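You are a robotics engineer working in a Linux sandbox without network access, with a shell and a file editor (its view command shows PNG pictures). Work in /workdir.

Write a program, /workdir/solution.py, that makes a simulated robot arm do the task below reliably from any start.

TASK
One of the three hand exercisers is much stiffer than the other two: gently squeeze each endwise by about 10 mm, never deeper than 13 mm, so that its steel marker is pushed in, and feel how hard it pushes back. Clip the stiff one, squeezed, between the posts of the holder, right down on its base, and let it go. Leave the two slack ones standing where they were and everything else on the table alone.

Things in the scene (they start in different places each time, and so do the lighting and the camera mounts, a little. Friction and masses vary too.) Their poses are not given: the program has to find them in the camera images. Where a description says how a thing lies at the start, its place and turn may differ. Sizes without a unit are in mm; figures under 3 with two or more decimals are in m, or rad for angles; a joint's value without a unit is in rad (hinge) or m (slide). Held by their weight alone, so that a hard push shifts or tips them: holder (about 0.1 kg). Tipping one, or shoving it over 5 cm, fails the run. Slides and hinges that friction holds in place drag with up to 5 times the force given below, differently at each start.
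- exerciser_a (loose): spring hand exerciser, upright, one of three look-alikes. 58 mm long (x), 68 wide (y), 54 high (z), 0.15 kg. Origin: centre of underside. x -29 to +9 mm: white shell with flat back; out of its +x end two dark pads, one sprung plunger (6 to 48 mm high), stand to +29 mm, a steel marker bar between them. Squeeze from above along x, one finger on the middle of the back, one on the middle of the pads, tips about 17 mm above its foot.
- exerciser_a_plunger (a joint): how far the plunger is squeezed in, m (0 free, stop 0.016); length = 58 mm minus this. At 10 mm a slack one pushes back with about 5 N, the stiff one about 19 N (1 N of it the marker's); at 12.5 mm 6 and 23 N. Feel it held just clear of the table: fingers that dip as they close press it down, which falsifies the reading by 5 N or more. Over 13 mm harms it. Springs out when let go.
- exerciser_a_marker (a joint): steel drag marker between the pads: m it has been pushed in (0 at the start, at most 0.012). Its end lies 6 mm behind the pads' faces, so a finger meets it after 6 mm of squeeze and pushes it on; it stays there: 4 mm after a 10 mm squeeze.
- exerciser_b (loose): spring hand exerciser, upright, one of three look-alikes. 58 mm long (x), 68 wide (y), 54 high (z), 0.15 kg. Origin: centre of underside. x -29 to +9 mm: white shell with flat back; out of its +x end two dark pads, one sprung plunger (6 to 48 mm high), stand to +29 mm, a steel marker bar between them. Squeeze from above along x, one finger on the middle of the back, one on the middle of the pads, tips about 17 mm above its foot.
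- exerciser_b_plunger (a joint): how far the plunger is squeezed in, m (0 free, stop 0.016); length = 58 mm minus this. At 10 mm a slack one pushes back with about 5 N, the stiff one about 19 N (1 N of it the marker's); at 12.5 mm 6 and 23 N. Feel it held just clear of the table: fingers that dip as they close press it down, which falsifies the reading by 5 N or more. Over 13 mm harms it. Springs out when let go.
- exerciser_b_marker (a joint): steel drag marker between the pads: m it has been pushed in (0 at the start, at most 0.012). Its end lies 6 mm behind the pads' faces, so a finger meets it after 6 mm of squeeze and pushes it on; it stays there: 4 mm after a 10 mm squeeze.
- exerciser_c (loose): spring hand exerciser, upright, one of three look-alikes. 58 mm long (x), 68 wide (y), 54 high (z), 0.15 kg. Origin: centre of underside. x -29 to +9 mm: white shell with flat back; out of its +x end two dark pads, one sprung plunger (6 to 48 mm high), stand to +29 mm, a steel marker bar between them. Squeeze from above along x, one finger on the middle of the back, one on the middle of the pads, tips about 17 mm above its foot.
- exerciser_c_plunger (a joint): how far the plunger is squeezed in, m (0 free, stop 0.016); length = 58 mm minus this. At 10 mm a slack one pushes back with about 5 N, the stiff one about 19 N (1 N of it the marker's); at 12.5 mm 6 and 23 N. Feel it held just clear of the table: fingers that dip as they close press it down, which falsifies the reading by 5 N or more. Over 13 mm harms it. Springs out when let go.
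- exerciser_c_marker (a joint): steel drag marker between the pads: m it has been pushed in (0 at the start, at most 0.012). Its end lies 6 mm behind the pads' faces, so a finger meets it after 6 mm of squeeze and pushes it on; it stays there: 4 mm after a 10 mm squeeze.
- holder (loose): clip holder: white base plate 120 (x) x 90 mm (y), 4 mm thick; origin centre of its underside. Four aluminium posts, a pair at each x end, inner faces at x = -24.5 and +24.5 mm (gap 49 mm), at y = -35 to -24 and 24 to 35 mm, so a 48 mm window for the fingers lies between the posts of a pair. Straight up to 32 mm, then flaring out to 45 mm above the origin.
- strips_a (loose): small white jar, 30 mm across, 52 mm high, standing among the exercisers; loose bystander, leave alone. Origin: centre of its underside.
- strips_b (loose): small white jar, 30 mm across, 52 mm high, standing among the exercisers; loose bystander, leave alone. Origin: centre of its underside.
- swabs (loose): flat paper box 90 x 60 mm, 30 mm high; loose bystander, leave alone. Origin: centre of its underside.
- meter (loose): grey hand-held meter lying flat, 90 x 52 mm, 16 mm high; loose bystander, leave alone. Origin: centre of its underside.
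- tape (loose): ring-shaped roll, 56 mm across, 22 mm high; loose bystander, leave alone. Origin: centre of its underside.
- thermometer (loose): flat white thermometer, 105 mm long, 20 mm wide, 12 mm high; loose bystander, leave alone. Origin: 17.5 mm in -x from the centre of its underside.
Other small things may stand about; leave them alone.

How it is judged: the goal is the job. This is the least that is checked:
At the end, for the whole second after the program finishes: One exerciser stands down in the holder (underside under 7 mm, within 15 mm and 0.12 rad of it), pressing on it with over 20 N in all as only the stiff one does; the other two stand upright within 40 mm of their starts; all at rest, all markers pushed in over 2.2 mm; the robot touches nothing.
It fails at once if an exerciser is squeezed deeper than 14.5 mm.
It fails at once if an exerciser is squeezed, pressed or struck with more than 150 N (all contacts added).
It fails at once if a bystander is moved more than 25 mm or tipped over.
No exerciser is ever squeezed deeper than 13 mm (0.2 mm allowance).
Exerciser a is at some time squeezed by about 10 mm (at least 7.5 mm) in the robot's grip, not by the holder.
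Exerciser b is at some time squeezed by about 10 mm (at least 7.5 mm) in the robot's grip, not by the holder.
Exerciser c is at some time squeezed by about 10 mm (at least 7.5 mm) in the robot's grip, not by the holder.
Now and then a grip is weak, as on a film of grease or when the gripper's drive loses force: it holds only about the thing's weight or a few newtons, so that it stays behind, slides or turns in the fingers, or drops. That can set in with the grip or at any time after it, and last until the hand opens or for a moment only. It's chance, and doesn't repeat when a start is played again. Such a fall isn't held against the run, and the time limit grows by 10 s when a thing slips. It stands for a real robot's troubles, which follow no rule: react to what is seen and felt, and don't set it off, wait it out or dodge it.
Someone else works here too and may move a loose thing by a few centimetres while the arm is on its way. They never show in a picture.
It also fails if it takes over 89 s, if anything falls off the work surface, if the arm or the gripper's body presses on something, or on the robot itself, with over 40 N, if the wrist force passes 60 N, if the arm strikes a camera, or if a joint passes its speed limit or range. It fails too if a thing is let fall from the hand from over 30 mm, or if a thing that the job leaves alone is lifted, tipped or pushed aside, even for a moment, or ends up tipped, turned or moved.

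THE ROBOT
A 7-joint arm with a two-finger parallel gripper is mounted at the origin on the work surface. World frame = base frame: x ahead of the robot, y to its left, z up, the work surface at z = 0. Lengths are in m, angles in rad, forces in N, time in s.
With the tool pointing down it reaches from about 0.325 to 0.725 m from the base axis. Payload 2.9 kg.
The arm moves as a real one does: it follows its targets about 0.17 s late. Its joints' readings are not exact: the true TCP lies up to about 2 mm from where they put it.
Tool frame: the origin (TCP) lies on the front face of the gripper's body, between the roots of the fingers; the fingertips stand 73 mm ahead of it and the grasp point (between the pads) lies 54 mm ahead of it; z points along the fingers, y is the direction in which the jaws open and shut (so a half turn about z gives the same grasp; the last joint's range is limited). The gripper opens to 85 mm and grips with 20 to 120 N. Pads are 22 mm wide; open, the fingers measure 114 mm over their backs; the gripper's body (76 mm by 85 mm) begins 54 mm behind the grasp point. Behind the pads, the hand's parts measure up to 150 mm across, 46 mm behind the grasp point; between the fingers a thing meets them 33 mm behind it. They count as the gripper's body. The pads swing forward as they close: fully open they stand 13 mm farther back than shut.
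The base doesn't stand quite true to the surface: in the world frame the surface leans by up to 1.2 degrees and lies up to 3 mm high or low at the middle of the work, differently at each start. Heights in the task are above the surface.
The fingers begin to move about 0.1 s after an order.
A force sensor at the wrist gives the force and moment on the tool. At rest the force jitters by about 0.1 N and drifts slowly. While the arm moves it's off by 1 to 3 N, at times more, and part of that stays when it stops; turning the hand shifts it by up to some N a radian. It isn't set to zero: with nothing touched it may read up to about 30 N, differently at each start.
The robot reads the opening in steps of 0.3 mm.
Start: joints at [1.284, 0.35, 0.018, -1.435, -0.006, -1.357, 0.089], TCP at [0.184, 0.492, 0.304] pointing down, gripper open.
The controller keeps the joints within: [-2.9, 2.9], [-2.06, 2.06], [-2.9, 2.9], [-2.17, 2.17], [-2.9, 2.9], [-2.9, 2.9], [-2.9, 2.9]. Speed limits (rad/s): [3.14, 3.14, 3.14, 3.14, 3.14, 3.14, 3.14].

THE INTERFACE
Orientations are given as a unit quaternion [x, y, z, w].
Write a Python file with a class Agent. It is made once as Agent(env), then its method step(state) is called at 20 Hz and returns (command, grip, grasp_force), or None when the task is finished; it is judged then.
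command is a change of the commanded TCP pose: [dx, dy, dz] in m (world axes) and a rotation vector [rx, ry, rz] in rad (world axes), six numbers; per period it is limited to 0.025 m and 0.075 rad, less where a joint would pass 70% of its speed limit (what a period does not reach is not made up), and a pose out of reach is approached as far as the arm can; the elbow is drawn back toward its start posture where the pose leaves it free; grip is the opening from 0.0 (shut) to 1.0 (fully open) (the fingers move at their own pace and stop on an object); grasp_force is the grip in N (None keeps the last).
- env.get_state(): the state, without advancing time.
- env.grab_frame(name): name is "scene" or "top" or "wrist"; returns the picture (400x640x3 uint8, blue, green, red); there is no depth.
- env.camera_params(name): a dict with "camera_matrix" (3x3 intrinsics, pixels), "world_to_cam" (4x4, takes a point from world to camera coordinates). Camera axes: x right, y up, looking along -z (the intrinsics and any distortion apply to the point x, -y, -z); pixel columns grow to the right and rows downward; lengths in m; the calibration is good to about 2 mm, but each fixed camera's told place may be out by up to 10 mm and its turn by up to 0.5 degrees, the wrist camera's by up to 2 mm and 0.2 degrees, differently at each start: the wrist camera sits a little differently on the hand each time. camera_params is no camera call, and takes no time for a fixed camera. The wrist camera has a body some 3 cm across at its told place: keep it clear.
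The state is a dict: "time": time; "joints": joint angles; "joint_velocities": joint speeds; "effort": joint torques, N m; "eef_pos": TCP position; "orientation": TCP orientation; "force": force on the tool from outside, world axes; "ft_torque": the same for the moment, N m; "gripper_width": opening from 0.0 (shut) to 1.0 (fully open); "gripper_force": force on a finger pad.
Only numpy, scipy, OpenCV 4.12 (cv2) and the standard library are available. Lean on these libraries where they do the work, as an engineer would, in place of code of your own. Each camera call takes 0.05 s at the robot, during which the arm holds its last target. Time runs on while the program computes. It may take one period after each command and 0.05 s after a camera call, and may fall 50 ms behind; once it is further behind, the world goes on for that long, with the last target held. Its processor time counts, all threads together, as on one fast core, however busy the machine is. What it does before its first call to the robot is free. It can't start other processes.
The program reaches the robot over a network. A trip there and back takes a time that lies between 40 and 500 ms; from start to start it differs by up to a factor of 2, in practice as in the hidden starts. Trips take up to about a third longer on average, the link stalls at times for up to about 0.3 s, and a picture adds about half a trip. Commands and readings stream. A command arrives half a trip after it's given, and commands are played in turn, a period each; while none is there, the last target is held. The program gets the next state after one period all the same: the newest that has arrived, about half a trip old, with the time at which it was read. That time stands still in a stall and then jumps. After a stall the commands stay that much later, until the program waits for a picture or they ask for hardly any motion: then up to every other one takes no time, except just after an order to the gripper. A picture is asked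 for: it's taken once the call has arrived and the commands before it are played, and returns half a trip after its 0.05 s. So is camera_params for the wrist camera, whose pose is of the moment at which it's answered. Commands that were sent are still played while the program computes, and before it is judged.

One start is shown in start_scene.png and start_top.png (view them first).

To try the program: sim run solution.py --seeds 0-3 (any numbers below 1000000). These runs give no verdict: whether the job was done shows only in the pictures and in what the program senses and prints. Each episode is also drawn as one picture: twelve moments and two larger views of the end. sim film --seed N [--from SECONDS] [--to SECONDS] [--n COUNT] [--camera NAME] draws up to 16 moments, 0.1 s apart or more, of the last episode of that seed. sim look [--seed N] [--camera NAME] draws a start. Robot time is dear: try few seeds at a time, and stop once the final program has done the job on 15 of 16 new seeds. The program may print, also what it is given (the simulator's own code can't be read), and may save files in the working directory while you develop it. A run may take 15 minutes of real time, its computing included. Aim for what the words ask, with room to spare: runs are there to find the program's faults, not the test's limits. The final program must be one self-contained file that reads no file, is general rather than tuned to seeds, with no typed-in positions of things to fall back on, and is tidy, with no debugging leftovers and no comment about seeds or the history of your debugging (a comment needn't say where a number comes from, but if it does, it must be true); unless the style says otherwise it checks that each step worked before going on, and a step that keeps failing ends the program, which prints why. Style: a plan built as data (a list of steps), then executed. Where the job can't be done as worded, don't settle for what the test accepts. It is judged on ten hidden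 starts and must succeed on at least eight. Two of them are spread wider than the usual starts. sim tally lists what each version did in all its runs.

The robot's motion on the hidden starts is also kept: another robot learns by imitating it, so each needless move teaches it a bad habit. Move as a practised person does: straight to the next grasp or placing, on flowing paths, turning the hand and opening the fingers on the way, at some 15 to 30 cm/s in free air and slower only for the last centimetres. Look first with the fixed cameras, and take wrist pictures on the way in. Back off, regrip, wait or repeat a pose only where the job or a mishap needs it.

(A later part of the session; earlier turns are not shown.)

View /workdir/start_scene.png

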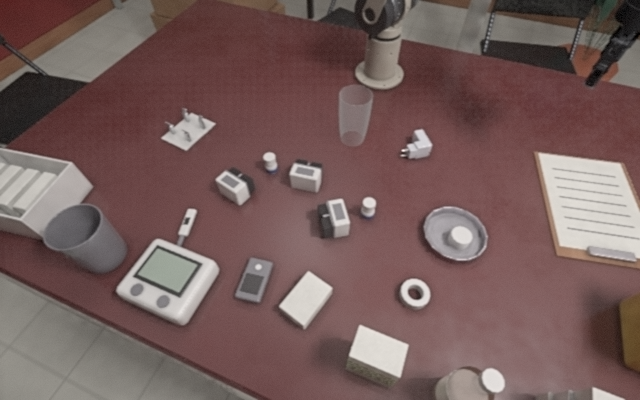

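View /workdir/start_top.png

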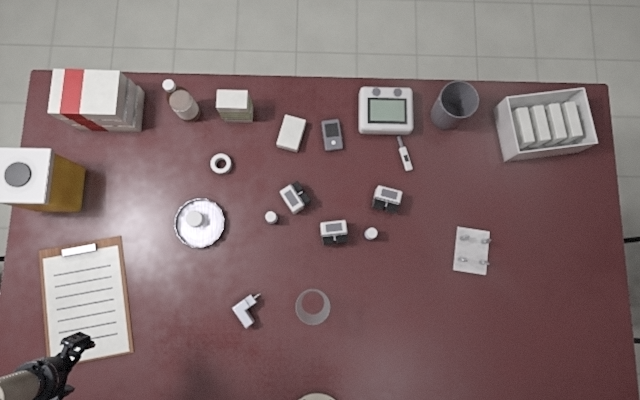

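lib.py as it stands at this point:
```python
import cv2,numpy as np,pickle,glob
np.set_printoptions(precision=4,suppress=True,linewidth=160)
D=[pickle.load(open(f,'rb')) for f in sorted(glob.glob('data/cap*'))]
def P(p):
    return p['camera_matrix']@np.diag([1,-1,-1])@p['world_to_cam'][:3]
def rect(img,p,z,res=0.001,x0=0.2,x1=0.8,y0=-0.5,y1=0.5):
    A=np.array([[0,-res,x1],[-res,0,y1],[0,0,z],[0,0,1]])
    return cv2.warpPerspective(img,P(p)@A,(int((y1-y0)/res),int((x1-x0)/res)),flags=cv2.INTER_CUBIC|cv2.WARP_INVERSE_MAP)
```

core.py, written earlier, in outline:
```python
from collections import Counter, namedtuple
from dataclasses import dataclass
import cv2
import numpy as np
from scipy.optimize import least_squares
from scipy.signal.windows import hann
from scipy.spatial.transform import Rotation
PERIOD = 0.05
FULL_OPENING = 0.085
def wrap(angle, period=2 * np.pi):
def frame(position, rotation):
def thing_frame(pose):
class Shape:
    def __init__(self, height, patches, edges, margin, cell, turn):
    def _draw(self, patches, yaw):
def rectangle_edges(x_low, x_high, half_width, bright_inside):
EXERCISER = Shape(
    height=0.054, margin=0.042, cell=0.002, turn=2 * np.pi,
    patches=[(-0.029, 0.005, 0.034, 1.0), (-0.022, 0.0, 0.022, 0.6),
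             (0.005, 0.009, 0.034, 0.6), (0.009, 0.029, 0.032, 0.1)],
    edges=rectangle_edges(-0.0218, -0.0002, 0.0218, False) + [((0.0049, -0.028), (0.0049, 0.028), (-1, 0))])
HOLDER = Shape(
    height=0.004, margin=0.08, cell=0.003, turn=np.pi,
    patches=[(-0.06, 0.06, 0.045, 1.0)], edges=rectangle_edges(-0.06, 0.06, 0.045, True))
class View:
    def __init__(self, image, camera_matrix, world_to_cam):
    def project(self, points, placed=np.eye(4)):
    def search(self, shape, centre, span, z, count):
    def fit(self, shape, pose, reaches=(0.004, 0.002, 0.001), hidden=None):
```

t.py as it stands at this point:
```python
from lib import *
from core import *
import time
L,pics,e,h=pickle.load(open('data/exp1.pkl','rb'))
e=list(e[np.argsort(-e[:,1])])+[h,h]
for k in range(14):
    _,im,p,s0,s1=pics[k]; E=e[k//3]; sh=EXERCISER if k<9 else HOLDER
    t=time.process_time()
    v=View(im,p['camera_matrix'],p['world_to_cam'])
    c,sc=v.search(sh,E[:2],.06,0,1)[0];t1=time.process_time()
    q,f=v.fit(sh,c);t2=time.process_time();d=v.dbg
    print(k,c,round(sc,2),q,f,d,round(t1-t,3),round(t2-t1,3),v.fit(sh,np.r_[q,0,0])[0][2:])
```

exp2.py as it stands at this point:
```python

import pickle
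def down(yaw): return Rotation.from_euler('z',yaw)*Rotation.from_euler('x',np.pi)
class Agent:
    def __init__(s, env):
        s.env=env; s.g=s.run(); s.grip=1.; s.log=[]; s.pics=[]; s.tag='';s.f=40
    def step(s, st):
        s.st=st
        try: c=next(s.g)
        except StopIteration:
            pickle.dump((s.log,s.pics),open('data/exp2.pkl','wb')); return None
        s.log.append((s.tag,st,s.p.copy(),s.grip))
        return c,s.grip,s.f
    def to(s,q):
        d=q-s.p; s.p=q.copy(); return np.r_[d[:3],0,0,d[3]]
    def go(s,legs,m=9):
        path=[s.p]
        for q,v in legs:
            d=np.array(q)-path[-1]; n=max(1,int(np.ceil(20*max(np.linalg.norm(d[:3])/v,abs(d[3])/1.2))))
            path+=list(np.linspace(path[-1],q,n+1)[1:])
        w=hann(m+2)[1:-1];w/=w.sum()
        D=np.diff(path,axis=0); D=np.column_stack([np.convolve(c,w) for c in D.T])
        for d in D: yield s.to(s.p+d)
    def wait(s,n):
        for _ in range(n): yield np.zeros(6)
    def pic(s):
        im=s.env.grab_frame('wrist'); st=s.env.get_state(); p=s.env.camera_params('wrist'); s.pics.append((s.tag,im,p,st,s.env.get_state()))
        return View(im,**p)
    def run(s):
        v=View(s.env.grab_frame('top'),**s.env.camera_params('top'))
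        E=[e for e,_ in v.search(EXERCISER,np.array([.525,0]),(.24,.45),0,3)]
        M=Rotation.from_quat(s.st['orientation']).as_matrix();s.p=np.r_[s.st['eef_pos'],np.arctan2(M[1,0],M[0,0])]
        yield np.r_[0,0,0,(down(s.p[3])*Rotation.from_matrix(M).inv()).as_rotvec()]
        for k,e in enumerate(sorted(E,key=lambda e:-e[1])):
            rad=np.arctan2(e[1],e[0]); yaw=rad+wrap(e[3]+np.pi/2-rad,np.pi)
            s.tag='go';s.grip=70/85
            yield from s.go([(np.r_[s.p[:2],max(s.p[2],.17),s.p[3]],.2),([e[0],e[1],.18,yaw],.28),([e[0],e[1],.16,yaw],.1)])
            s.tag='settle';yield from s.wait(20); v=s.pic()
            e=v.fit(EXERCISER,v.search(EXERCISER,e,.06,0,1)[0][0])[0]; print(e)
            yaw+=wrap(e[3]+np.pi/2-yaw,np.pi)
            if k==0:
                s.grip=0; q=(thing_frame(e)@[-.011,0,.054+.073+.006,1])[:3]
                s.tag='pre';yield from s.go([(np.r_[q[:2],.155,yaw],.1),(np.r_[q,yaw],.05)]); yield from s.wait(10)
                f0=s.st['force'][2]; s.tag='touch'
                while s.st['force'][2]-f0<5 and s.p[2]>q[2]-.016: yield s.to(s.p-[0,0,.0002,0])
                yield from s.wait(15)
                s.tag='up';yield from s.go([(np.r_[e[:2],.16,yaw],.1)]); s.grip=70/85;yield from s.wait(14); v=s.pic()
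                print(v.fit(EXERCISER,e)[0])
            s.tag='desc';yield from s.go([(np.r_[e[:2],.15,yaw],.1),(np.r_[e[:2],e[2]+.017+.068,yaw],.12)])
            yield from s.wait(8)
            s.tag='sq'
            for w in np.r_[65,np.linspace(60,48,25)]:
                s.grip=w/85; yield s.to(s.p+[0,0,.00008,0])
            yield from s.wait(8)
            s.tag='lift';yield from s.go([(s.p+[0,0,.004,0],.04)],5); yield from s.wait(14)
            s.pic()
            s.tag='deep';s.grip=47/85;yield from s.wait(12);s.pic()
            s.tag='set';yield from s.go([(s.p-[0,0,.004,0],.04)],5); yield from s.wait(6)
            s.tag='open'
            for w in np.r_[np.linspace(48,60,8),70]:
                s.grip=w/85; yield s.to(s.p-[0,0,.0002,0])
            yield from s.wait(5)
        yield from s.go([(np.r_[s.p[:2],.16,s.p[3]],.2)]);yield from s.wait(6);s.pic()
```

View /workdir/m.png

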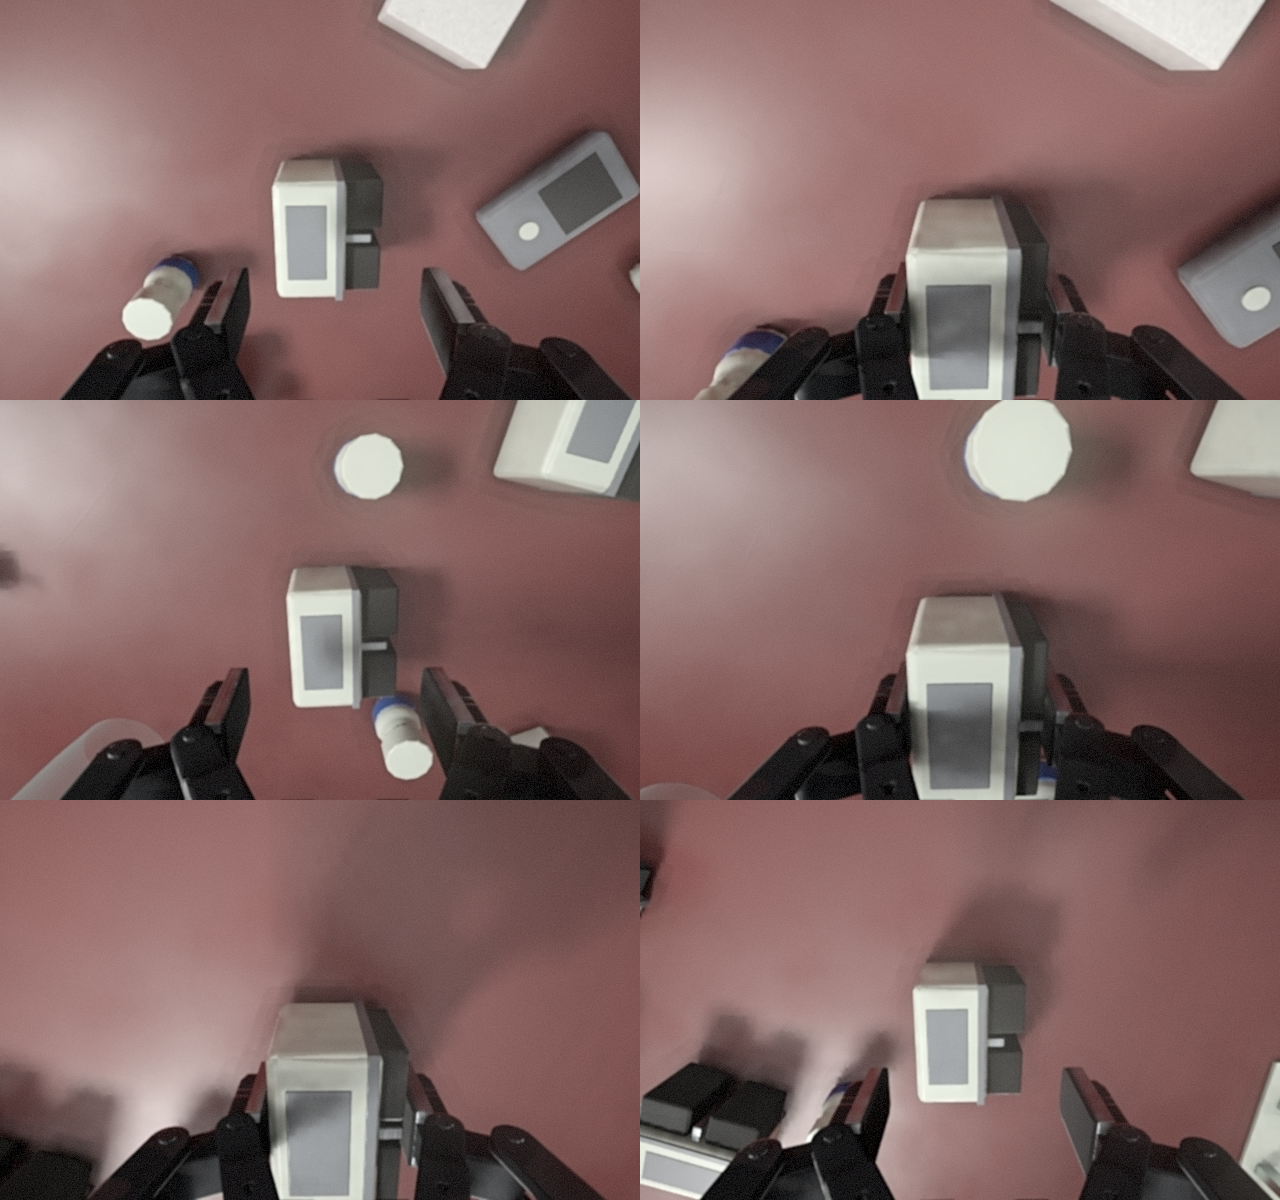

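```bash
cd /workdir; cat > t.py <<'E'
from lib import *
from core import *
L,pics=pickle.load(open('data/exp2.pkl','rb'))
e0=L[0][1]['orientation']; print(Rotation.from_quat(e0).as_euler('xyz'), L[0][2])
print('start mean',np.mean([d['st']['eef_pos'] for d in D],0),np.std([d['st']['eef_pos'] for d in D],0))
A=np.array([(Rotation.from_quat(d['st']['orientation'])*Rotation.from_euler('x',np.pi)).as_euler('xyz') for d in D]);print(A.mean(0),A.std(0))
for i,(t,s,p,g) in enumerate(L):
    if t=='deep' and i%6==0: print((Rotation.from_quat(s['orientation'])*Rotation.from_euler('x',np.pi)*Rotation.from_euler('z',-p[3])).as_rotvec(), s['eef_pos']-p[:3]+L[0][2][:3])
M=[]
for _,im,p,s0,s1 in pics:
    T=frame(s1['eef_pos'],Rotation.from_quat(s1['orientation'])); M.append(np.linalg.inv(T)@np.linalg.inv(p['world_to_cam']))
    if s1['gripper_width']>.6: continue
    v=View(im,**p)
    yaw=np.arctan2(T[1,0],T[0,0])-np.pi/2
    c=np.r_[T[:3,3]+[.005*np.cos(yaw),.005*np.sin(yaw),-.087],yaw]
    c,sc=v.search(EXERCISER,c,.015,c[2],1)[0]
    for q0 in (c,np.r_[c,0]):
        q,f=v.fit(EXERCISER,q0); I=np.linalg.inv(T)@thing_frame(q)
        print(round(sc,2),(I@[-.029+s1['gripper_width']*.085/2,0,0,1])[:3]*1000,I[:3,2],I[:3,0],f,v.dbg)
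print(np.mean(M,0))
E
python3 t.py | sed 's/np.float64//g'
```

```text
[-3.1356  0.0057  1.2182] [0.1785 0.492  0.3009 1.2182]
start mean [0.1815 0.4926 0.3024] [0.0019 0.001  0.0017]
[0.0055 0.0017 1.2134] [0.002  0.004  0.0039]
[-0.     -0.0094 -0.0068] [0.184  0.4923 0.2998]
[-0.0005 -0.0087 -0.0076] [0.1838 0.4922 0.3   ]
[ 0.0021 -0.008  -0.0052] [0.1839 0.4917 0.3039]
[ 0.0023 -0.008  -0.0054] [0.1838 0.4917 0.3039]
[-0.0067 -0.0055 -0.0052] [0.1842 0.4917 0.3041]
[-0.0066 -0.004  -0.0051] [0.1836 0.4917 0.3039]
0.62 [-4.9978 -2.9006 90.0326] [ 0.0063  0.0068 -1.    ] [0.003  1.     0.0068] 0.9 (array([13, 16, 13, 16, 14]), [(0.31), (-0.07), (-0.28), (-0.18), (-0.37)])
0.62 [-6.0544 -2.8675 90.6341] [ 0.0169  0.0068 -0.9998] [0.0023 1.     0.0068] 0.9625 (array([15, 16, 16, 16, 14]), [(0.03), (-0.14), (-0.1), (-0.09), (-0.21)])
0.63 [-4.8118 -2.8915 90.0173] [ 0.0056  0.0067 -1.    ] [0.0018 1.     0.0067] 0.925 (array([14, 16, 15, 16, 13]), [(0.44), (0.02), (-0.22), (-0.27), (-0.48)])
0.63 [-6.3137 -2.8547 90.9083] [ 0.0205  0.0067 -0.9998] [0.001  1.     0.0067] 0.9625 (array([16, 16, 15, 16, 14]), [(0.01), (-0.12), (-0.05), (0.03), (-0.18)])
0.62 [-3.3096 -2.6206 88.5158] [ 0.0057  0.0058 -1.    ] [0.0007 1.     0.0058] 0.9875 (array([16, 16, 16, 16, 15]), [(0.15), (-0.03), (-0.01), (-0.11), (-0.2)])
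0.62 [-3.9075 -2.6056 88.874 ] [ 0.0115  0.0058 -0.9999] [0.0004 1.     0.0058] 0.9875 (array([16, 16, 16, 16, 15]), [(-0.04), (-0.09), (0.04), (-0.05), (-0.08)])
0.62 [-3.2823 -2.699  88.6328] [ 0.0062  0.0066 -1.    ] [0.0023 1.     0.0066] 0.9875 (array([16, 16, 16, 16, 15]), [(-0.0), (-0.1), (-0.01), (-0.09), (-0.14)])
0.62 [-3.5042 -2.6949 88.832 ] [ 0.0076  0.0066 -0.9999] [0.0015 1.     0.0066] 0.9875 (array([16, 16, 16, 16, 15]), [(-0.05), (-0.13), (-0.02), (-0.08), (-0.12)])
0.66 [-5.6096  1.0989 87.4832] [ 0.0061  0.006  -1.    ] [-0.007   1.      0.0059] 0.5375 (array([ 3,  4, 14, 14,  8]), [(-0.86), (0.29), (0.06), (-0.04), (0.55)])
0.66 [-2.6424  0.8668 85.4694] [-0.0182  0.0059 -0.9998] [-0.0017  1.      0.006 ] 0.5625 (array([ 5,  4, 14, 14,  8]), [(0.04), (0.34), (-0.0), (-0.09), (0.18)])
0.66 [-4.9186  0.8097 87.006 ] [ 0.0046  0.0059 -1.    ] [-0.0035  1.      0.0059] 0.475 (array([ 2,  4, 13, 13,  6]), [(-1.04), (-0.13), (0.28), (0.12), (0.64)])
0.66 [-6.2488 -2.9936 88.0553] [ 0.0145  0.0059 -0.9999] [0.0044 1.     0.0059] 0.9375 (array([15, 16, 16, 16, 12]), [(0.2), (-0.13), (0.06), (0.02), (-0.16)])
[[-0.0004  0.9448  0.3275  0.0847]
 [ 1.      0.0003  0.0001 -0.0069]
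 [ 0.      0.3275 -0.9448 -0.0708]
 [ 0.      0.      0.      1.    ]]
```

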